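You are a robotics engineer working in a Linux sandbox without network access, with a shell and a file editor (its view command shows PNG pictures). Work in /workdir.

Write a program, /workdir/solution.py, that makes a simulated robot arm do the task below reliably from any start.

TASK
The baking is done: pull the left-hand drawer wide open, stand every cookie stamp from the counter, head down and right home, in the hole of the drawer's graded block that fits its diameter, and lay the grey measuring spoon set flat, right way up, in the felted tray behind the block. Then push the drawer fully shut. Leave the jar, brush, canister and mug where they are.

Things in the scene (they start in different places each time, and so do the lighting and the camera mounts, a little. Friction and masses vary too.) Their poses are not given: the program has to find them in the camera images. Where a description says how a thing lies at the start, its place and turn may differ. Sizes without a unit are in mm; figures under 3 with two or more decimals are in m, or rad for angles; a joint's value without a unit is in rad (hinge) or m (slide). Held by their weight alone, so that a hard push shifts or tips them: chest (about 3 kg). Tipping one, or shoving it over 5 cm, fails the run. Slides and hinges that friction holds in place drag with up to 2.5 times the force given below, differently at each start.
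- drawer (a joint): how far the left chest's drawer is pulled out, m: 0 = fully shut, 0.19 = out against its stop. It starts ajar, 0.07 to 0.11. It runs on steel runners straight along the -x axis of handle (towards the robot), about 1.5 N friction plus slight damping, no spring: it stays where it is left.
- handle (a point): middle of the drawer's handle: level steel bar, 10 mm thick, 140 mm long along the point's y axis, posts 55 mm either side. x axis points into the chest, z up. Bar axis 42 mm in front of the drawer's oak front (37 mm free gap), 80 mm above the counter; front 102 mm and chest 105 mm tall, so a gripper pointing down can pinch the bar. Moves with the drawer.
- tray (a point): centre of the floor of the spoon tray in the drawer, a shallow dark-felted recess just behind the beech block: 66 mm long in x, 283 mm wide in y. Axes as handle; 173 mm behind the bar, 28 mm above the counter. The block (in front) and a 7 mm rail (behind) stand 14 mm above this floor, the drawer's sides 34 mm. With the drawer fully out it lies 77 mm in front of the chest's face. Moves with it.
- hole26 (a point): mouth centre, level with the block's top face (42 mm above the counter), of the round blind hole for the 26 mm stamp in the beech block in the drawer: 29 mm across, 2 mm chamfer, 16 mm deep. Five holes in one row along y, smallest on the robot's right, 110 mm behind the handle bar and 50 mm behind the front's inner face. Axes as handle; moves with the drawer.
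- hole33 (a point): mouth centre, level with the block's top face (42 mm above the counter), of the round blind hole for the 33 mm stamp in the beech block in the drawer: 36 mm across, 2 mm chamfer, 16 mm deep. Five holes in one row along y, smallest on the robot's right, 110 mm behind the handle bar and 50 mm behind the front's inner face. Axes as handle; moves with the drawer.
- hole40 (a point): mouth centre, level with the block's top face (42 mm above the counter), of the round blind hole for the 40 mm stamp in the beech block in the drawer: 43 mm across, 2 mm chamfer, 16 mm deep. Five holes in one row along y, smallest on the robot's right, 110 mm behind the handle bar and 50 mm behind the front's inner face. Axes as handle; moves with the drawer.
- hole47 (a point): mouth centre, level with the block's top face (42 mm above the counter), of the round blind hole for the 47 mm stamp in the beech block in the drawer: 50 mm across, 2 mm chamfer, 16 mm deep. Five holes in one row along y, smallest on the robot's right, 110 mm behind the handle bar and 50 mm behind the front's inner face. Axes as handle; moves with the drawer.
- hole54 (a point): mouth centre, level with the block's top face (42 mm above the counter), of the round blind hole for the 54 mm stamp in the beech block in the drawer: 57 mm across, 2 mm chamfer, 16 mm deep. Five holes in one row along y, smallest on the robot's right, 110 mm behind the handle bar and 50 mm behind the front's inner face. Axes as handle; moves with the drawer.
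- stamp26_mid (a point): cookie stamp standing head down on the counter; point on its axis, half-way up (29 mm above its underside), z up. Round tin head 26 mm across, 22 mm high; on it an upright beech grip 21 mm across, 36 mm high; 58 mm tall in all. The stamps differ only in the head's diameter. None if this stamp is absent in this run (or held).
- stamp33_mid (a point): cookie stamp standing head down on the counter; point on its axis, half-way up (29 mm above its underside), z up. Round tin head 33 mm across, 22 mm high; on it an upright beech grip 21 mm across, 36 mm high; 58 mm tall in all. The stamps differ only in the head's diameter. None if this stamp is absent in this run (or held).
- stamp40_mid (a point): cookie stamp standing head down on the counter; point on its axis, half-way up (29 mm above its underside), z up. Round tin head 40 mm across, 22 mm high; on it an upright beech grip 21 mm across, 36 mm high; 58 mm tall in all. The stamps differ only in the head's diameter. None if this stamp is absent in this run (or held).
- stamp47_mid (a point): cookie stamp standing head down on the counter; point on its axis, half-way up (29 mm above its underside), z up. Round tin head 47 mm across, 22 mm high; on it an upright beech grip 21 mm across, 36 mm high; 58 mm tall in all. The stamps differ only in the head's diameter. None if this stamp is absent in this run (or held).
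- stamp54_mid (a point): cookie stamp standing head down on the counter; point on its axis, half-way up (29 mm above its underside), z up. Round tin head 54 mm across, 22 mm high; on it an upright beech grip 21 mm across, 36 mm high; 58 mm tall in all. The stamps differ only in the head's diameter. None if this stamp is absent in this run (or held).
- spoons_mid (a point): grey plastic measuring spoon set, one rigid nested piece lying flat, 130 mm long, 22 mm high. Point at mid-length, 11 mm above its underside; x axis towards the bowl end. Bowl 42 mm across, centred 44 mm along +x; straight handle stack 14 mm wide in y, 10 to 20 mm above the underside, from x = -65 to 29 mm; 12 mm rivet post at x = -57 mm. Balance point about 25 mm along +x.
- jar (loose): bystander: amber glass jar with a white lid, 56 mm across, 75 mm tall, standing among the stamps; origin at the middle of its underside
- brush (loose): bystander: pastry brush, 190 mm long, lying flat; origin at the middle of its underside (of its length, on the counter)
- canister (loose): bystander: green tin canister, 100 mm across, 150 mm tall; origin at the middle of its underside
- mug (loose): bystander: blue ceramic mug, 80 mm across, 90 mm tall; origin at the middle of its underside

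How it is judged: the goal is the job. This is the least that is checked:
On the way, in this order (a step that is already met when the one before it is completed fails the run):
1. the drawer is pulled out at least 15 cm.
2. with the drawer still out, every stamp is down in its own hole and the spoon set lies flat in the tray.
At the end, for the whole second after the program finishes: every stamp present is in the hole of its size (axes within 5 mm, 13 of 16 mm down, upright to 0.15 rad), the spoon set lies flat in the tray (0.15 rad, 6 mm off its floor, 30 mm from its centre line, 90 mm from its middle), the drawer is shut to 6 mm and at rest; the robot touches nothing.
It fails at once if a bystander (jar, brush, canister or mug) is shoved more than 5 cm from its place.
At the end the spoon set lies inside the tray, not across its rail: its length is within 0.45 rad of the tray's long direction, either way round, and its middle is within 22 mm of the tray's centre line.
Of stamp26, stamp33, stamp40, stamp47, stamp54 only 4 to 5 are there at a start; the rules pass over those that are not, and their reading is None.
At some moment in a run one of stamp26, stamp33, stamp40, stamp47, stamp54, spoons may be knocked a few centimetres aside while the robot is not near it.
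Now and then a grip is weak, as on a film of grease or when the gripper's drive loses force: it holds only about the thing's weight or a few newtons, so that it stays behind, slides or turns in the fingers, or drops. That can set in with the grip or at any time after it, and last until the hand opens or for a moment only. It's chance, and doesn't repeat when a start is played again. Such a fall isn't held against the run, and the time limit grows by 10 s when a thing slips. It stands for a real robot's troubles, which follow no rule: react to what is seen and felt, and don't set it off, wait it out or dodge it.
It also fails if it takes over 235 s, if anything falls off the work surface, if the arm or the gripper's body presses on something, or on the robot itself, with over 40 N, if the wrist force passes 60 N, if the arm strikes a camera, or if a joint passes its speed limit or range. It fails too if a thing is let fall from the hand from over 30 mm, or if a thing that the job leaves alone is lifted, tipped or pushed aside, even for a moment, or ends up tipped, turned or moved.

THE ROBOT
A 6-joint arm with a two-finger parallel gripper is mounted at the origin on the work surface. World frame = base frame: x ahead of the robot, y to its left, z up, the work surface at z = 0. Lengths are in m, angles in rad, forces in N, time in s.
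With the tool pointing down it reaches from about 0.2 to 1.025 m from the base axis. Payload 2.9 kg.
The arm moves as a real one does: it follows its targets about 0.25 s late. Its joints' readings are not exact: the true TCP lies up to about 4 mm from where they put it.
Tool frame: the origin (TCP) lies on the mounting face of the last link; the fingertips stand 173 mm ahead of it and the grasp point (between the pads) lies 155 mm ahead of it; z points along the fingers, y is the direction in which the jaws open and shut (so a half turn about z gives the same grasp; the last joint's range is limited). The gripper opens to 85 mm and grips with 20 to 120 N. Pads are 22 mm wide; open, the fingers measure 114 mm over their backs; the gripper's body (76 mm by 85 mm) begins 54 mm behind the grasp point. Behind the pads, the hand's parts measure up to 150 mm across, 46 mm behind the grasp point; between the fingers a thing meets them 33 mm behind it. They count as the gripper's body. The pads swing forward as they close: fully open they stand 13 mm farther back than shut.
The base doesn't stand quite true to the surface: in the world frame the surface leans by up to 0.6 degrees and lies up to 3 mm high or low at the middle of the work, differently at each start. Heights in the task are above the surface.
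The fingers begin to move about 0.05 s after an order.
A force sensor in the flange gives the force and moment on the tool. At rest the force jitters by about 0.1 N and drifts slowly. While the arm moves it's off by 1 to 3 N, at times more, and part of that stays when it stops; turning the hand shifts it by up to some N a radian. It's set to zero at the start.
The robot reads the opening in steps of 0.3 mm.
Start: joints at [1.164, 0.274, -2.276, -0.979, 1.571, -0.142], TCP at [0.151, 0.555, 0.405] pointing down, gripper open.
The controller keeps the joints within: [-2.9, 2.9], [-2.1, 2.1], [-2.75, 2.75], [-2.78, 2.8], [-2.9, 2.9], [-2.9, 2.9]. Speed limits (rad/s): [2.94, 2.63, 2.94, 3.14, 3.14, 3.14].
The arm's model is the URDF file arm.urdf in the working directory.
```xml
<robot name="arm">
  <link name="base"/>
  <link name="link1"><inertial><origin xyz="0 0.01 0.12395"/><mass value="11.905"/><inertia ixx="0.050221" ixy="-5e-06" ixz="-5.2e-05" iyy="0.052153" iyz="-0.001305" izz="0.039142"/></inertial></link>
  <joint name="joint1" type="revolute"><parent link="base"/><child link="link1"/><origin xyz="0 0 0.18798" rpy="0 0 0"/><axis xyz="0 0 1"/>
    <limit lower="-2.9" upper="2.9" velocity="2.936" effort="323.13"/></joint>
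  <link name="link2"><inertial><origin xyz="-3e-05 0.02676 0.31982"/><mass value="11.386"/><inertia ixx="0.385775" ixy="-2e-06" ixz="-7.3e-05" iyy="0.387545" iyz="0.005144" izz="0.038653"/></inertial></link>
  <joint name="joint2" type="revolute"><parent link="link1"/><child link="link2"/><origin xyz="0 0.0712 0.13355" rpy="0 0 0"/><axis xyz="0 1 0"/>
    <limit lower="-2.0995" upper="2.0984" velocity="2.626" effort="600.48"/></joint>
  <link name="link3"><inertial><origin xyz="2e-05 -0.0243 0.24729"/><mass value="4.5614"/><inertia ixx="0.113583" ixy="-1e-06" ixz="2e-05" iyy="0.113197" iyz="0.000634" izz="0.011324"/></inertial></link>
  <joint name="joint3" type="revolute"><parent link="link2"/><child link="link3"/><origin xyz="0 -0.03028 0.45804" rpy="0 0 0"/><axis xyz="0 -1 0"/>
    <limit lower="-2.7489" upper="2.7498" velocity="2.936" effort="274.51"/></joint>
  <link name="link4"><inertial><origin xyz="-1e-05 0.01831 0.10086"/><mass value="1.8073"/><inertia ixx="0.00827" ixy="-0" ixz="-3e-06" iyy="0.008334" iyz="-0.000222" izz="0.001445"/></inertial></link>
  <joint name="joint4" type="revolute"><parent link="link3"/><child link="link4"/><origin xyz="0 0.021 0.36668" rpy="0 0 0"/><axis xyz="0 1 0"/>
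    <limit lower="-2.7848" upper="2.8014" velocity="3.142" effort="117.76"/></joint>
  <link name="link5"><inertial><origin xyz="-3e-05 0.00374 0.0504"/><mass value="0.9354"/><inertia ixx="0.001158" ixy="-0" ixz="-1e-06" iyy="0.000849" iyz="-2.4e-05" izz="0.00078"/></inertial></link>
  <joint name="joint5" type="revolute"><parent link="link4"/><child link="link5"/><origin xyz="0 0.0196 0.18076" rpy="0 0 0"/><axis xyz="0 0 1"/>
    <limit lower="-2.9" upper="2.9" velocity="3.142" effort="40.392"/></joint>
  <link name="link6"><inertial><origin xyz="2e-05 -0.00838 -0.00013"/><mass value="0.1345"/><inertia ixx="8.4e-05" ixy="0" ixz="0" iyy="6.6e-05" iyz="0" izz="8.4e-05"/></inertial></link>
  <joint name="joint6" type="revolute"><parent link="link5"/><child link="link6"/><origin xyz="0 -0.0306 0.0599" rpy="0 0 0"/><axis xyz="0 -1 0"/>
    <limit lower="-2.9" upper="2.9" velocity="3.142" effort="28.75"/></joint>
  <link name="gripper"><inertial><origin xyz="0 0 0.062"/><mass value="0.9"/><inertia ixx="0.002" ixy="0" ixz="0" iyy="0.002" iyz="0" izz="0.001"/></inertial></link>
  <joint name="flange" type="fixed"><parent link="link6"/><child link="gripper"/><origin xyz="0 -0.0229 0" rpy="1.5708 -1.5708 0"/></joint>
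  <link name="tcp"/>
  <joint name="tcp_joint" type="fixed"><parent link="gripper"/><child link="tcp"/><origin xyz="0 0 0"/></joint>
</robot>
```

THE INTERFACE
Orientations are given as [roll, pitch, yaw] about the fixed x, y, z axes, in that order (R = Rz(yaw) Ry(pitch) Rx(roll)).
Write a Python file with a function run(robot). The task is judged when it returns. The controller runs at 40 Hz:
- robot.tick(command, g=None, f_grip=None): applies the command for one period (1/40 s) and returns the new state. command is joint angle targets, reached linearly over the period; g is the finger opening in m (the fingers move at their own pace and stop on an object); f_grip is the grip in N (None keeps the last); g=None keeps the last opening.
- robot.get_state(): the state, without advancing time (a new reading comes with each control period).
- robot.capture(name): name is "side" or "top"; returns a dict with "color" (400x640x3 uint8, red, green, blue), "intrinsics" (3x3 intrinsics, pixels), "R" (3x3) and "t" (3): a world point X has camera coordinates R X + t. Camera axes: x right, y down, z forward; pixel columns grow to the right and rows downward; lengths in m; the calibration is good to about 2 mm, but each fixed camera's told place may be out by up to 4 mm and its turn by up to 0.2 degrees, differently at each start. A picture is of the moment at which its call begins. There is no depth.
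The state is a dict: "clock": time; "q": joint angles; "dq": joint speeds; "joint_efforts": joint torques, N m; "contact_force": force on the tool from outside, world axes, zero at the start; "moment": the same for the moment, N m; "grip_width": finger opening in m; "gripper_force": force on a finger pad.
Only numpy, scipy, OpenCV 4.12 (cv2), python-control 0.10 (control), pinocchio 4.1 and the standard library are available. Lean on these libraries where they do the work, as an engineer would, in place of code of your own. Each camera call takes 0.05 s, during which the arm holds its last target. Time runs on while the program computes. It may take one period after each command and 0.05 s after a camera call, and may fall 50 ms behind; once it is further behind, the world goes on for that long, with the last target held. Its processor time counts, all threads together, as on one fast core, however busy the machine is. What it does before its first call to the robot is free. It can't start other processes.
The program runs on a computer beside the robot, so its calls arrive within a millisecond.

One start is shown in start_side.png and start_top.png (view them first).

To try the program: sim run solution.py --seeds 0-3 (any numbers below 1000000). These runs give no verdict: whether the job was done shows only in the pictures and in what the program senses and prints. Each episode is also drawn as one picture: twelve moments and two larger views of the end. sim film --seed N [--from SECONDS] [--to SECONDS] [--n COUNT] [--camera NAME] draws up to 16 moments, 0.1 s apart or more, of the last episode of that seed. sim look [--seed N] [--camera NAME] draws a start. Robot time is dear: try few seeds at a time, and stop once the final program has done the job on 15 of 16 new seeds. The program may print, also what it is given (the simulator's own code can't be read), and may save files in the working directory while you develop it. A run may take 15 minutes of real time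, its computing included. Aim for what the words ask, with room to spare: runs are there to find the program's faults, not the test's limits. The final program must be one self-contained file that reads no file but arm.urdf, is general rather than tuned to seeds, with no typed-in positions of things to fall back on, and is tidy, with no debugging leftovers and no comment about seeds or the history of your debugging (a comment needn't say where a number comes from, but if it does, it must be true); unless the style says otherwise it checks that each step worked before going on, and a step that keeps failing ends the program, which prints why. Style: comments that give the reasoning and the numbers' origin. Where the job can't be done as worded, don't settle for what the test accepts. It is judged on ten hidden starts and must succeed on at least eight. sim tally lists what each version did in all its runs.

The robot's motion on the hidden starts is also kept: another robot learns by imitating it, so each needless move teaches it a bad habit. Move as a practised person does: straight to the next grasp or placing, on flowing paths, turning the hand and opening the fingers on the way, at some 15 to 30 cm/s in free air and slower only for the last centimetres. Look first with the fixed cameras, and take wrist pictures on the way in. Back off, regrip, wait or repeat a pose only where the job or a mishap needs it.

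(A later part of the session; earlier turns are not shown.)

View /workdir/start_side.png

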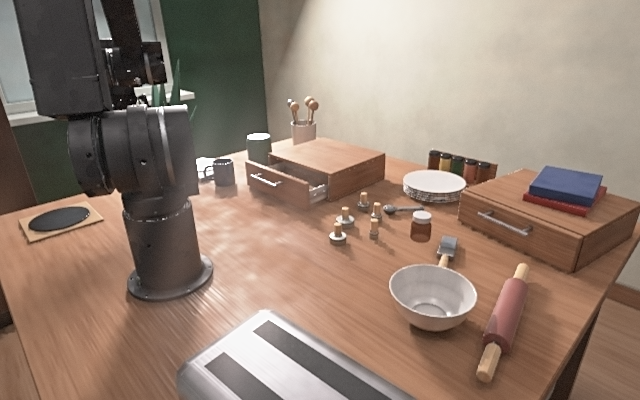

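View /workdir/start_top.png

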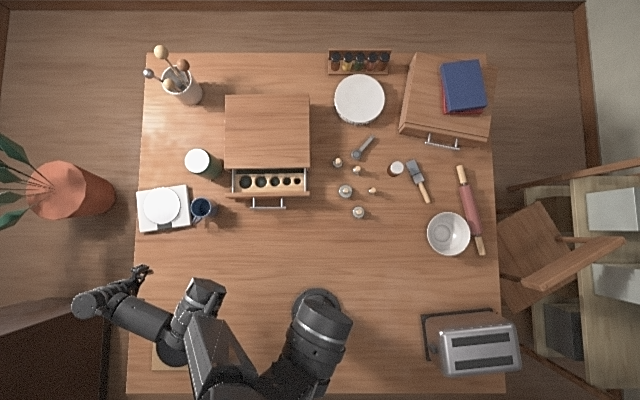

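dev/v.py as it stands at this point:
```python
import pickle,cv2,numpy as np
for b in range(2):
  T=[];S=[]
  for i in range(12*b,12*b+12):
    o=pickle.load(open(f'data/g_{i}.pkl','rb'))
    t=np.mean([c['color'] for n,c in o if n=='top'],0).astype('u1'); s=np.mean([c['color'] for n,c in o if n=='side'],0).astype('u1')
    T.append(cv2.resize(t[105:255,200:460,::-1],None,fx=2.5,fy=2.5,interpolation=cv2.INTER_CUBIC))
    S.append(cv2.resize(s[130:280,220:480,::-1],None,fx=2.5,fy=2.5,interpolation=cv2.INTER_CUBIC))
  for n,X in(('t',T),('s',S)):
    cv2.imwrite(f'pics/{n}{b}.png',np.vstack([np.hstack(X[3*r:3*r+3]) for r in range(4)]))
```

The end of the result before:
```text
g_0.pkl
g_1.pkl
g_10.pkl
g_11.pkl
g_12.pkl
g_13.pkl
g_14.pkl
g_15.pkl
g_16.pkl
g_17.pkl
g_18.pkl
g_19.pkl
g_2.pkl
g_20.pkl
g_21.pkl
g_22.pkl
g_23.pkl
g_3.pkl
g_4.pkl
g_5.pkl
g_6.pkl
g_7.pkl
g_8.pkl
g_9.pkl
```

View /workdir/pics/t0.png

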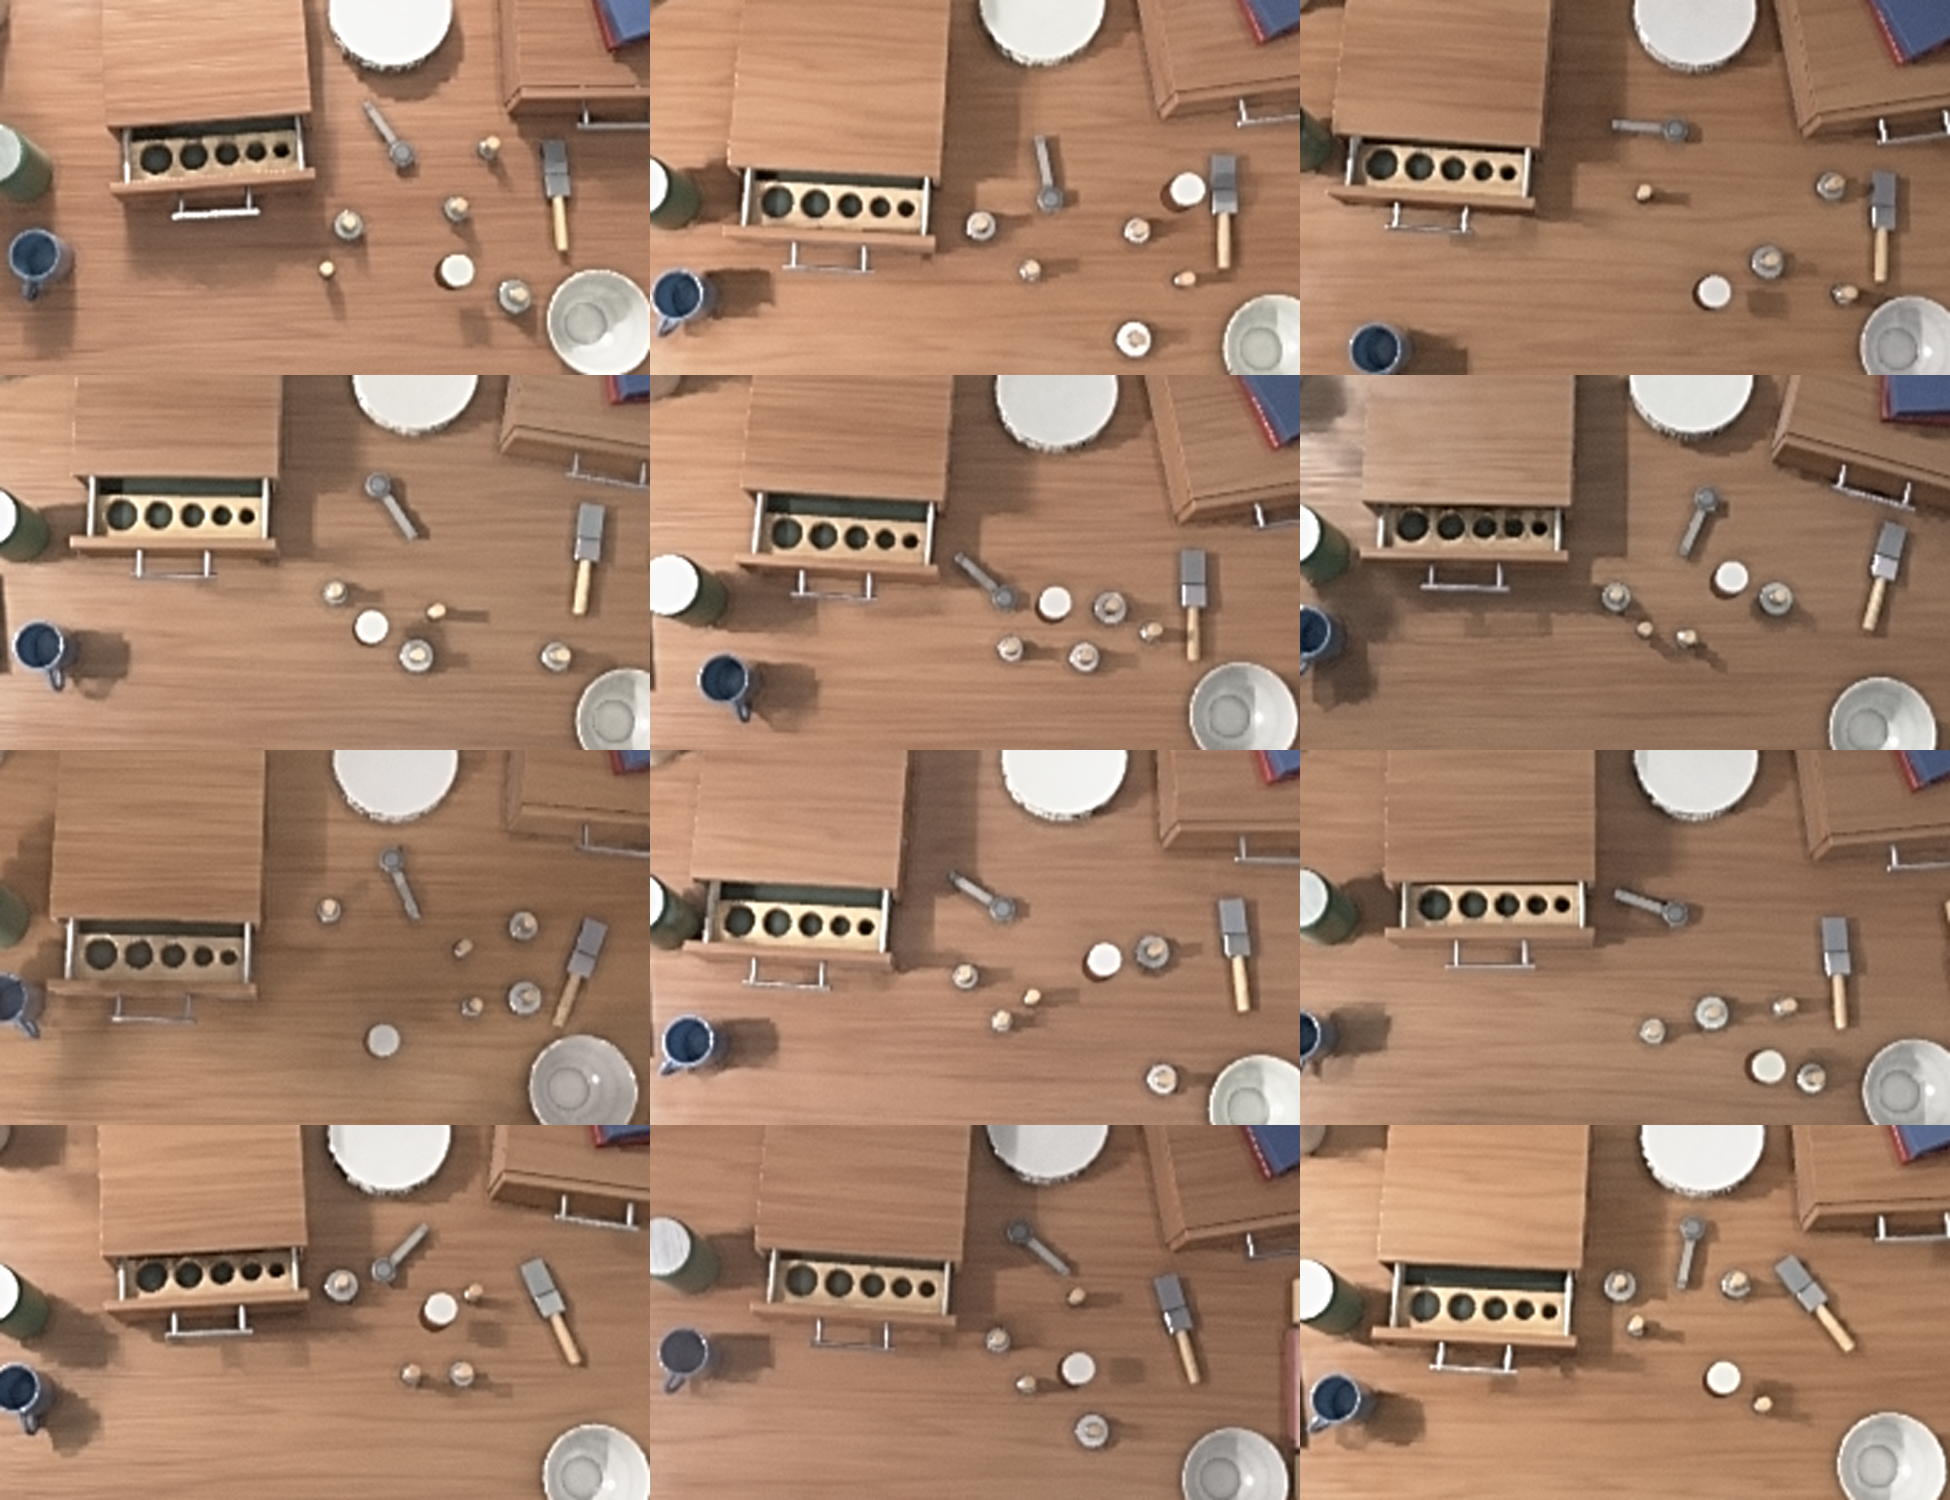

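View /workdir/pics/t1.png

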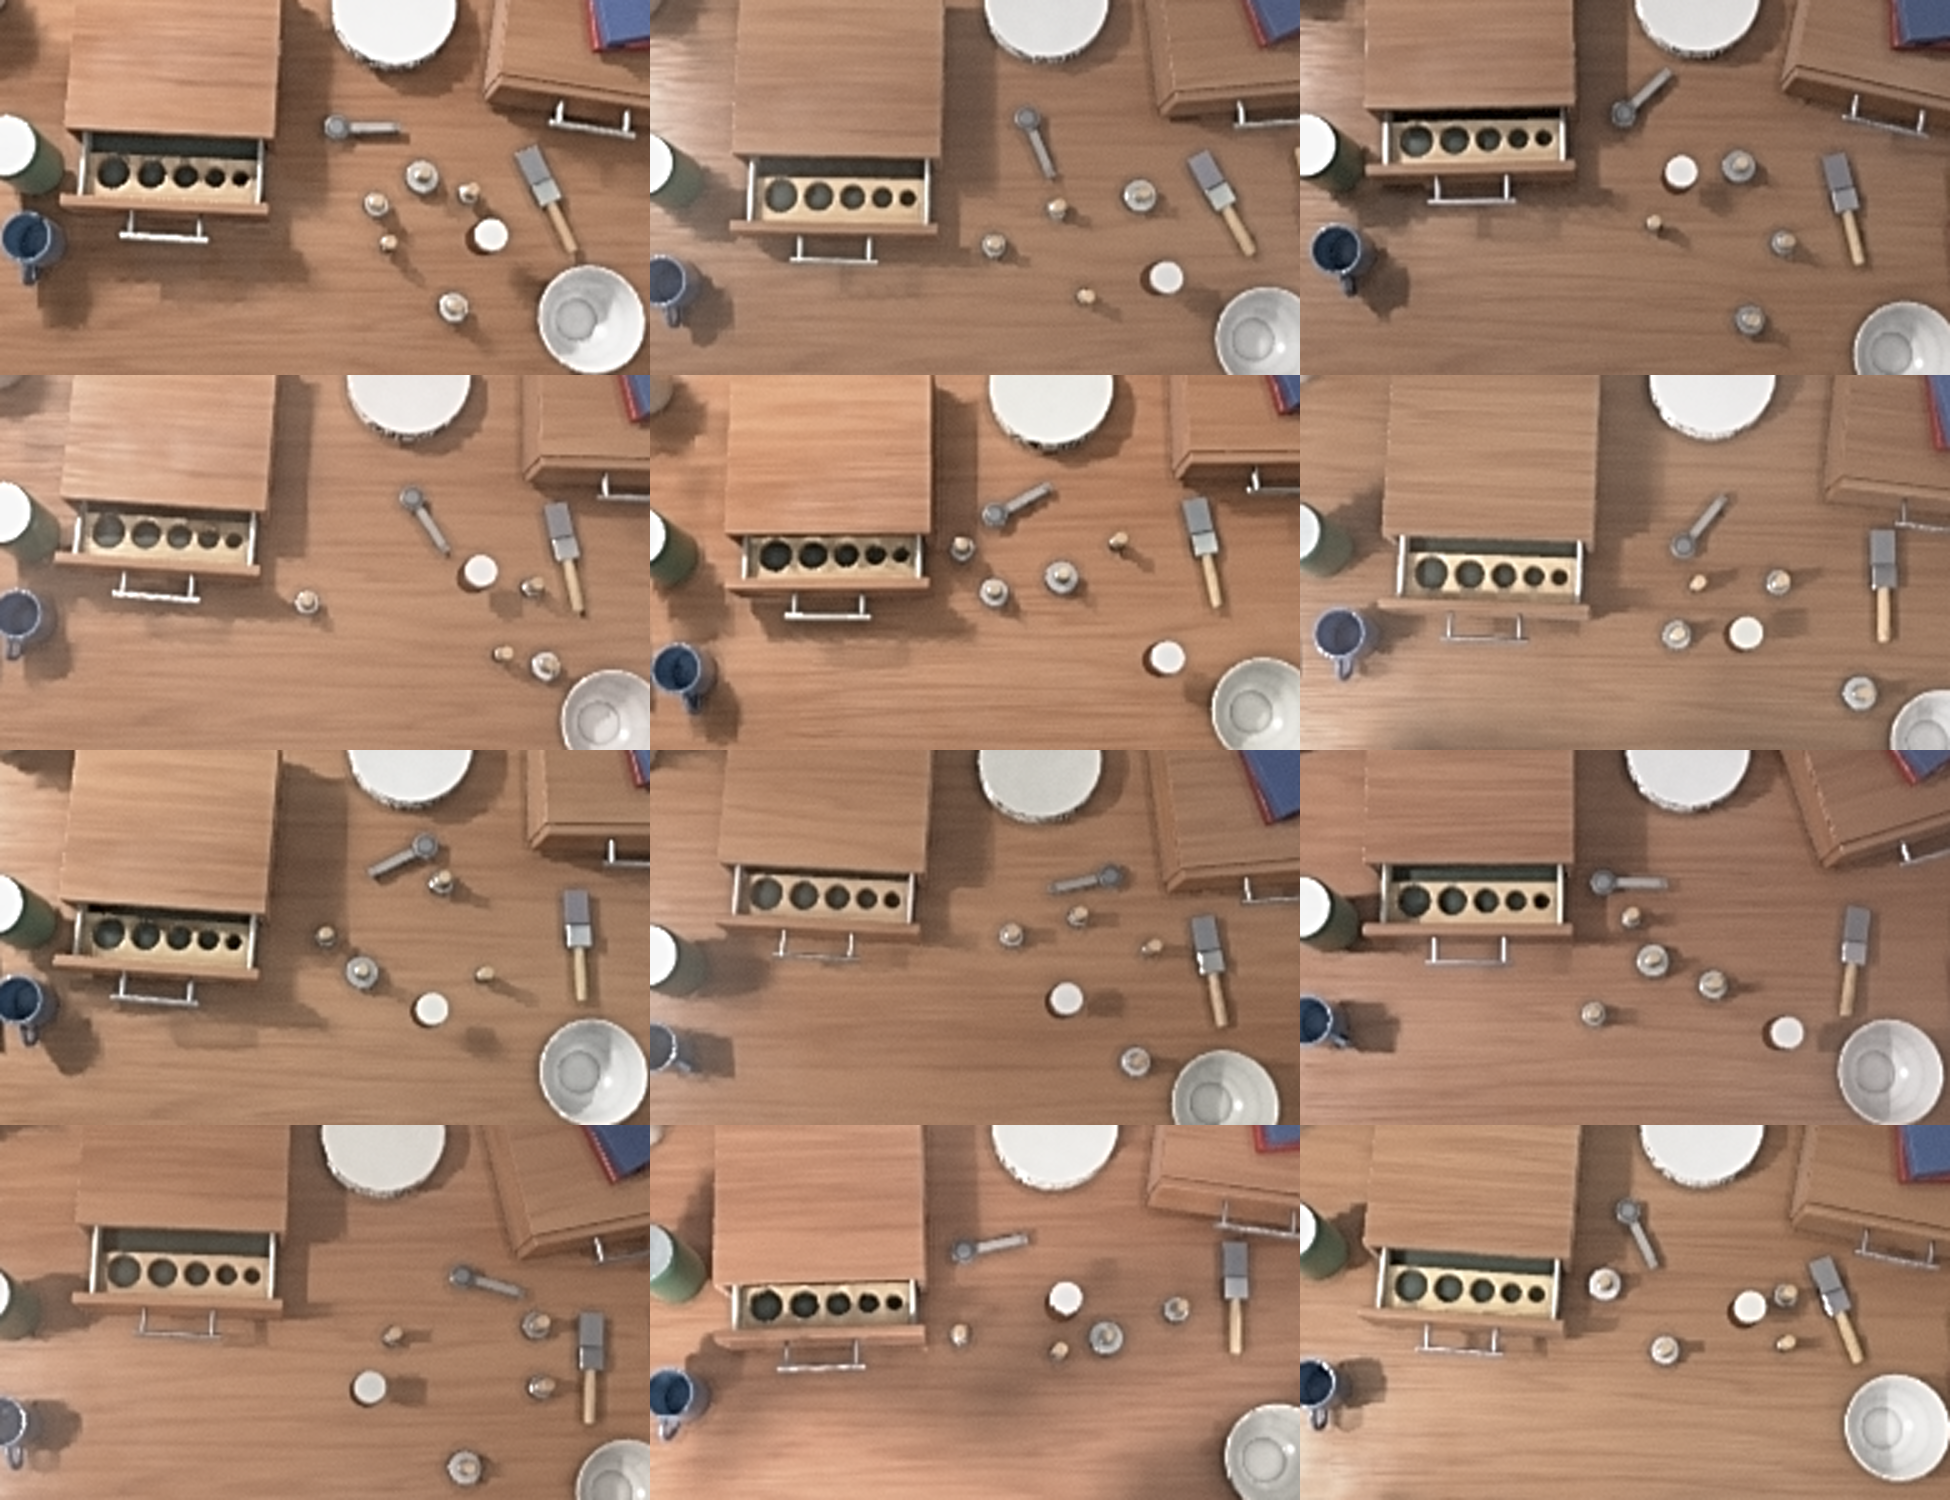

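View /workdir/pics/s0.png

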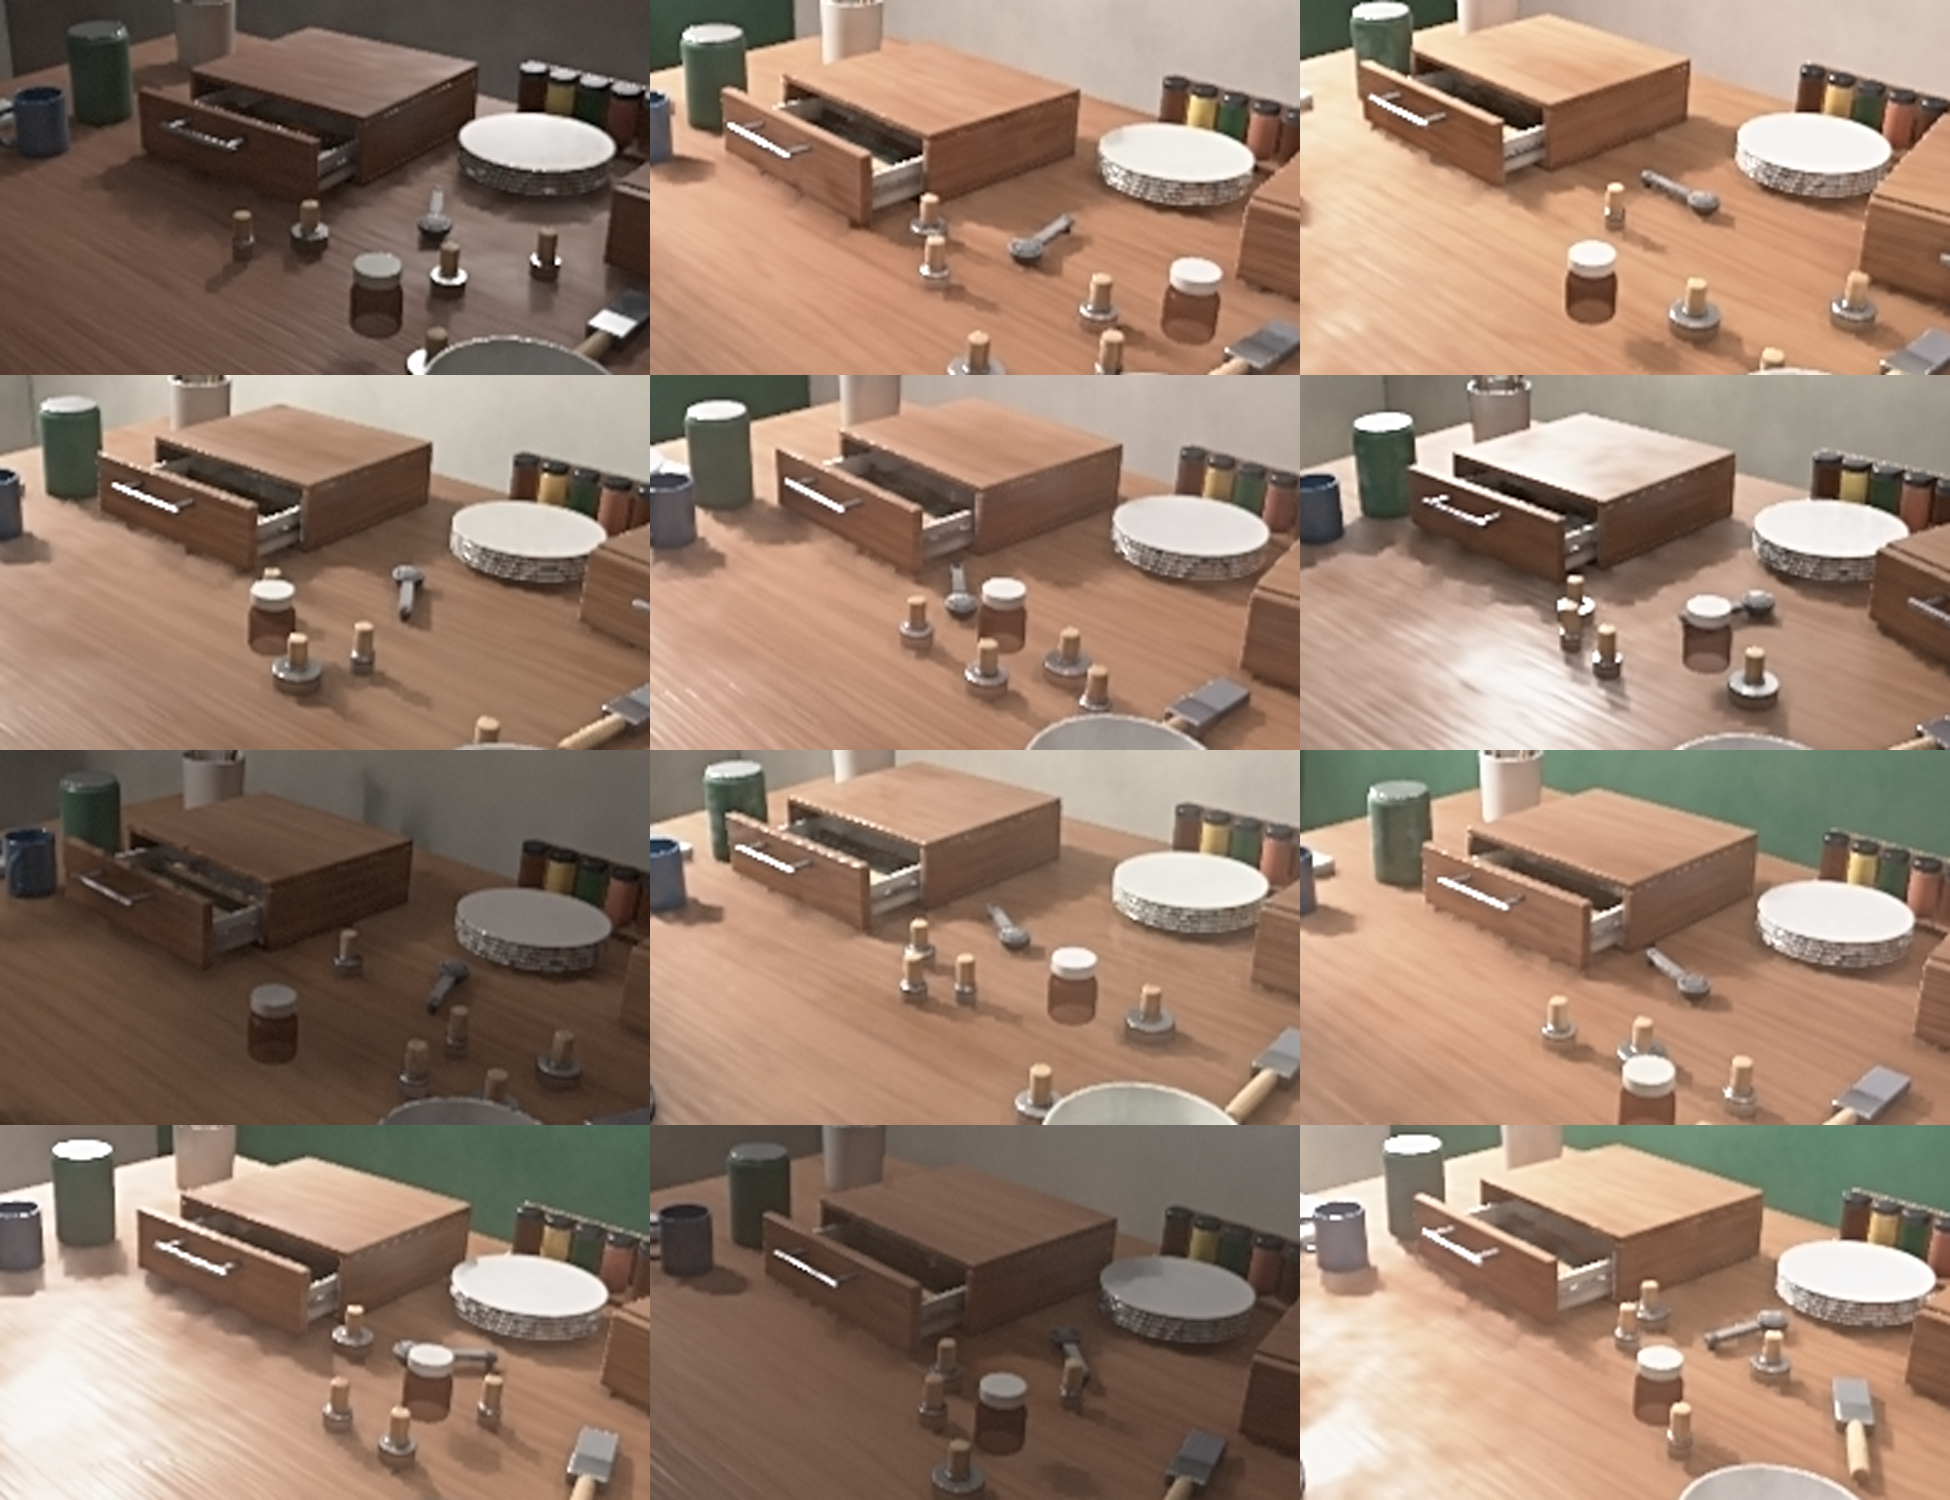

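```bash
cd /workdir; cat > dev/v.py <<'E'
import pickle,cv2,numpy as np
rows=[]
for i in (1,6,15,21):
    o=pickle.load(open(f'data/g_{i}.pkl','rb'))
    t=np.mean([c['color'] for n,c in o if n=='top'],0)[135:250,310:440].astype('f4')+1
    s=t.sum(2)
    a=(t[...,0]-t[...,1])/s; b=(t[...,1]-t[...,2])/s
    f=lambda x:cv2.resize(np.clip(x,0,255).astype('u1'),None,fx=4,fy=4,interpolation=cv2.INTER_NEAREST)
    g=lambda x:np.dstack([x]*3)
    rows.append(np.hstack([f(t[...,::-1]),f(g(a*1500+20)),f(g(b*2000+20)),f(g((b-0.6*a)*3000+128))]))
cv2.imwrite('pics/a.png',np.vstack(rows))
E
python3 dev/v.py
```

View /workdir/pics/a.png

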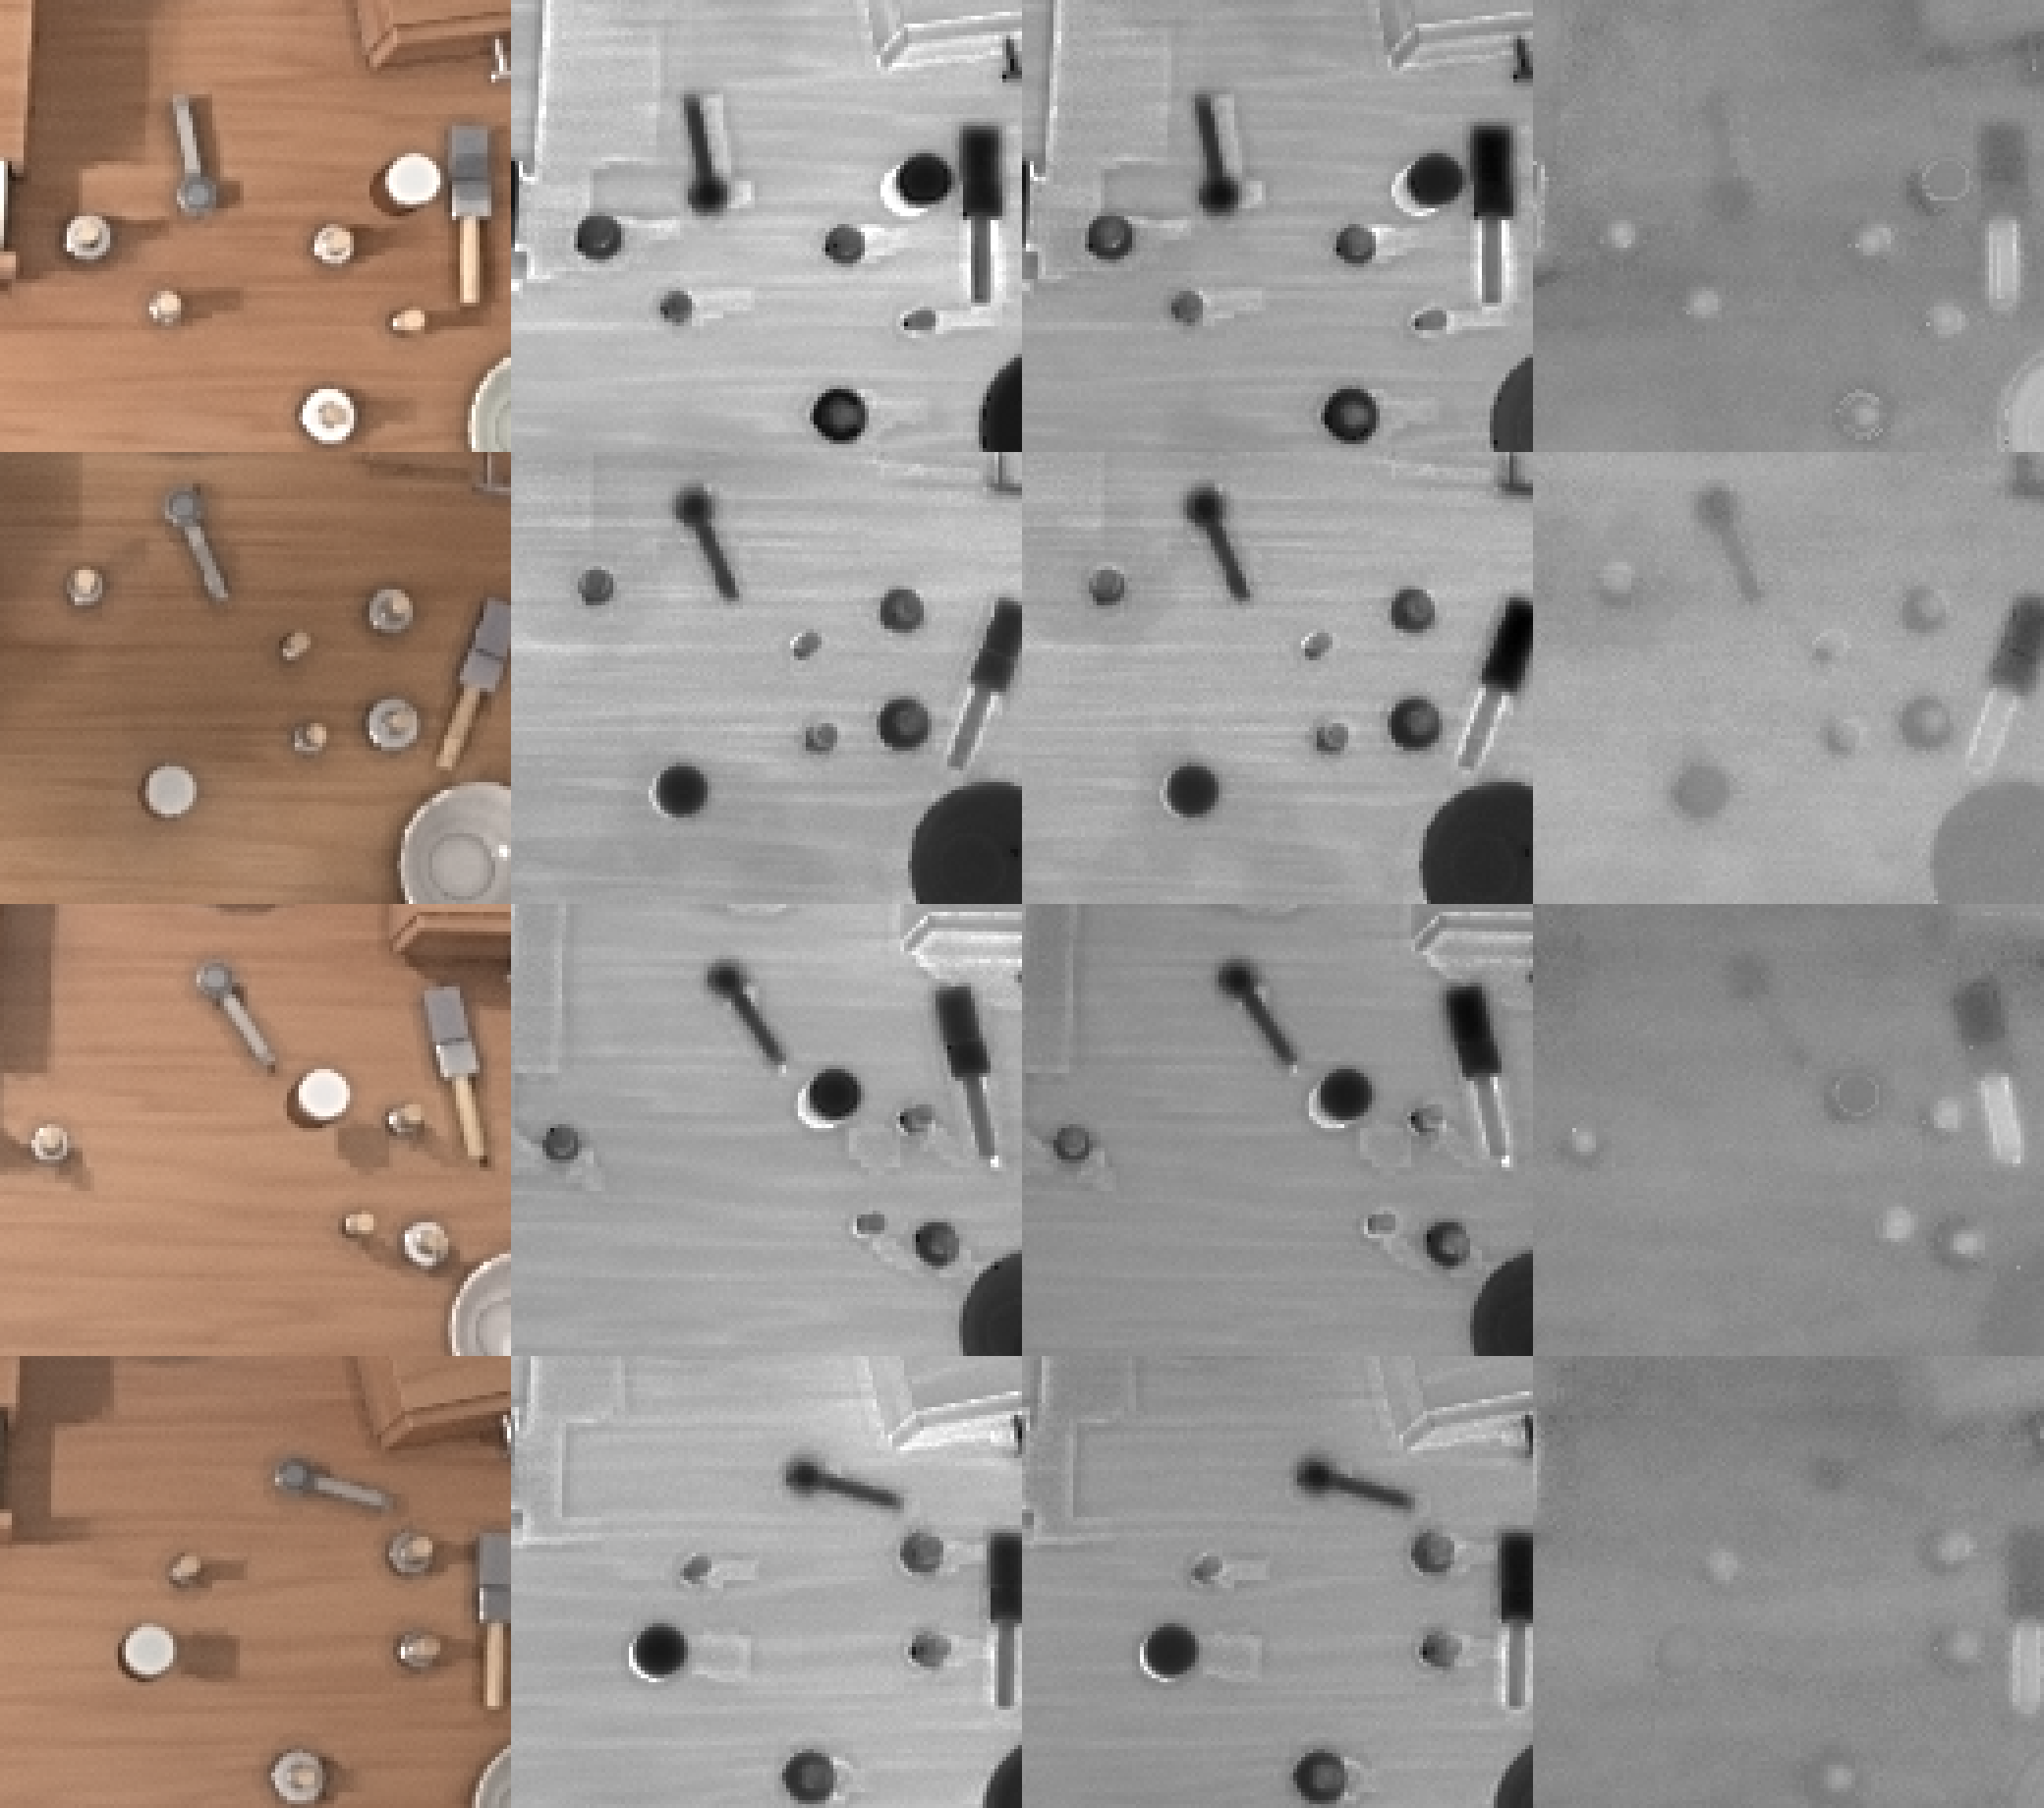

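```bash
cd /workdir; cat > dev/common.py <<'E'
import pickle,cv2,numpy as np
def load(i,name='top'):
    o=pickle.load(open(f'/workdir/data/g_{i}.pkl','rb'))
    cs=[c for n,c in o if n==name]
    c=dict(cs[0]); c['color']=np.mean([x['color'] for x in cs],0).astype('f4'); return c
def proj(c,X):
    p=(np.asarray(X)@np.array(c['R']).T+c['t'])@np.array(c['intrinsics']).T
    return p[...,:2]/p[...,2:]
def back(c,uv,z):
    R=np.array(c['R']);C=-R.T@c['t']; d=R.T@np.linalg.solve(c['intrinsics'],[uv[0],uv[1],1.]); return C+d*(z-C[2])/d[2]
def rect(c,o,yaw,z,xs,ys,img=None):
    X,Y=np.meshgrid(xs,ys,indexing='ij'); cs,sn=np.cos(yaw),np.sin(yaw)
    P=np.dstack([o[0]+cs*X-sn*Y,o[1]+sn*X+cs*Y,0*X+z]); uv=proj(c,P).astype('f4')
    return cv2.remap(c['color'] if img is None else img,uv[...,0],uv[...,1],cv2.INTER_CUBIC)
E
cat > dev/v.py <<'E'
from common import *
np.set_printoptions(precision=1,suppress=True,linewidth=150)
A=[];B=[];sp=[]
for i in range(24):
    c=load(i); xs=np.arange(.3,.8,.002); ys=np.arange(-.1,.45,.002)
    Y=rect(c,(0,0),0,.042,xs,ys)[...,0]
    best=None
    for yaw in np.arange(-.2,.21,.02):
        T=np.zeros((33,141),'f4'); X_,Y_=np.meshgrid((np.arange(33)-16)*.002,(np.arange(141)-70)*.002,indexing='ij')
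        T=np.zeros((61,141),'f4'); X_,Y_=np.meshgrid((np.arange(61)-30)*.002,(np.arange(141)-70)*.002,indexing='ij')
        u=np.cos(yaw)*X_+np.sin(yaw)*Y_; v=-np.sin(yaw)*X_+np.cos(yaw)*Y_
        for y,r in zip((-.105,-.063,-.015,.04,.102),(.0145,.018,.0215,.025,.0285)):
            d=np.hypot(u,v-y); a=d<r-.002; b=(d>r+.002)&(d<r+.007); T-=a/a.sum(); T+=b/b.sum()
        m=cv2.matchTemplate(Y,T,cv2.TM_CCORR); k=np.unravel_index(m.argmax(),m.shape)
        if best is None or m.max()>best[0]: best=(m.max(),xs[k[0]+30],ys[k[1]+70],yaw)
    _,x,y,yaw=best
    xs=np.arange(-.04,.04,.0005); ys=np.arange(-.14,.14,.0005); Y=rect(c,(x,y),yaw,.042,xs,ys)[...,0]
    cen=[]
    for y0,r in zip((-.105,-.063,-.015,.04,.102),(.0145,.018,.0215,.025,.0285)):
        X_,Y_=np.meshgrid(xs,ys,indexing='ij'); d=np.hypot(X_,Y_-y0)
        th=(np.median(Y[d<r*.6])+np.median(Y[(d>r+.003)&(d<r+.007)]))/2
        m=(Y<th)&(d<r+.005); cen.append((X_[m].mean(),Y_[m].mean(),np.sqrt(m.sum()/np.pi)*.0005))
    cen=np.array(cen); p=np.polyfit(cen[:,1],cen[:,0],1); 
    o=np.array([x,y])+np.array([[np.cos(yaw),-np.sin(yaw)],[np.sin(yaw),np.cos(yaw)]])@[p[1],cen[:,1].mean()+.0082]; yaw-=p[0]
    print(i,'%.3f %.3f %.3f'%(*o,yaw),np.diff(cen[:,1])*1e3,cen[:,2]*2e3); sp.append(np.diff(cen[:,1]))
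    xs=np.arange(.14,-.14,-.0005); ys=np.arange(.2,-.2,-.0005)
    A.append(rect(c,o,yaw,.042,xs,ys));B.append([rect(c,o,yaw,z,xs,ys) for z in (.08,.102)])
print(np.mean(sp,0)*1e3)
B=np.mean(B,0)
im=np.vstack([np.hstack([np.mean(A,0),B[0]]),np.hstack([B[1],A[9]])])
im=np.clip(im,0,255).astype('u1')[...,::-1].copy()
cv2.imwrite('pics/a.png',im)
E
cd dev; sed -i "s#'pics/#'../pics/#" v.py; python3 v.py
```

View /workdir/pics/a.png

```text
0 0.622 0.128 0.049 [43.  49.  56.3 63. ] [26.1 34.  41.5 48.9 54.4]
1 0.533 0.159 -0.058 [42.7 49.5 56.9 64.4] [27.1 34.2 41.5 49.  55.6]
2 0.593 0.243 -0.053 [42.5 49.9 56.5 64.4] [25.5 33.8 41.6 49.2 56.5]
3 0.618 0.207 0.011 [42.4 49.3 56.9 64.2] [26.5 33.9 41.4 48.7 56.1]
4 0.608 0.174 -0.055 [42.8 49.2 56.6 64.9] [25.9 34.1 41.7 48.8 57.8]
5 0.616 0.188 -0.036 [43.2 47.8 56.  64.3] [24.8 34.3 38.7 46.5 55. ]
6 0.533 0.203 -0.012 [42.3 49.9 56.5 62.8] [26.3 34.1 41.9 47.7 53.4]
7 0.575 0.254 -0.031 [43.1 49.5 56.6 63.9] [26.4 33.7 41.2 49.1 53.9]
8 0.610 0.147 0.031 [42.1 49.4 56.6 64.5] [26.1 33.5 41.6 48.8 55.6]
9 0.644 0.129 0.030 [43.3 48.5 56.3 62.3] [27.6 39.1 45.1 49.6 54.7]
10 0.583 0.124 -0.044 [42.5 49.3 56.4 64.9] [27.9 34.9 42.3 49.1 56.9]
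11 0.569 0.194 -0.053 [42.7 49.4 56.5 64.4] [25.8 33.7 41.1 48.4 56.7]
12 0.581 0.188 -0.055 [42.5 48.8 56.4 63.3] [26.2 33.9 41.1 48.4 57.2]
13 0.543 0.168 -0.034 [42.7 49.6 56.5 64. ] [27.5 35.4 42.9 49.8 58.3]
14 0.616 0.187 0.047 [42.5 49.4 56.4 64. ] [27.9 35.3 43.2 50.4 57.3]
15 0.592 0.225 -0.056 [43.2 49.3 56.2 63.6] [29.9 38.7 45.4 50.5 57.4]
16 0.591 0.186 -0.022 [43.5 49.9 55.4 63.6] [26.  34.7 42.3 49.  54.6]
17 0.523 0.183 -0.006 [42.2 49.4 56.8 63.9] [27.  35.  43.5 51.  56.9]
18 0.537 0.222 -0.050 [43.1 49.4 55.9 63.4] [27.6 39.  46.4 52.8 55.1]
19 0.639 0.185 -0.049 [42.6 49.4 56.4 64.6] [27.3 35.5 42.7 49.7 57.3]
20 0.609 0.176 0.010 [42.6 49.5 56.6 64.1] [26.2 35.2 42.3 49.6 55.1]
21 0.643 0.159 -0.049 [42.6 49.3 56.6 63.9] [27.4 35.6 42.5 49.5 56.9]
22 0.572 0.198 0.020 [42.8 49.2 56.3 63. ] [26.1 33.8 41.2 48.7 54.2]
23 0.578 0.202 -0.048 [42.7 49.  56.8 63.7] [28.  34.8 42.4 49.6 56.5]
[42.7 49.3 56.4 63.9]
```

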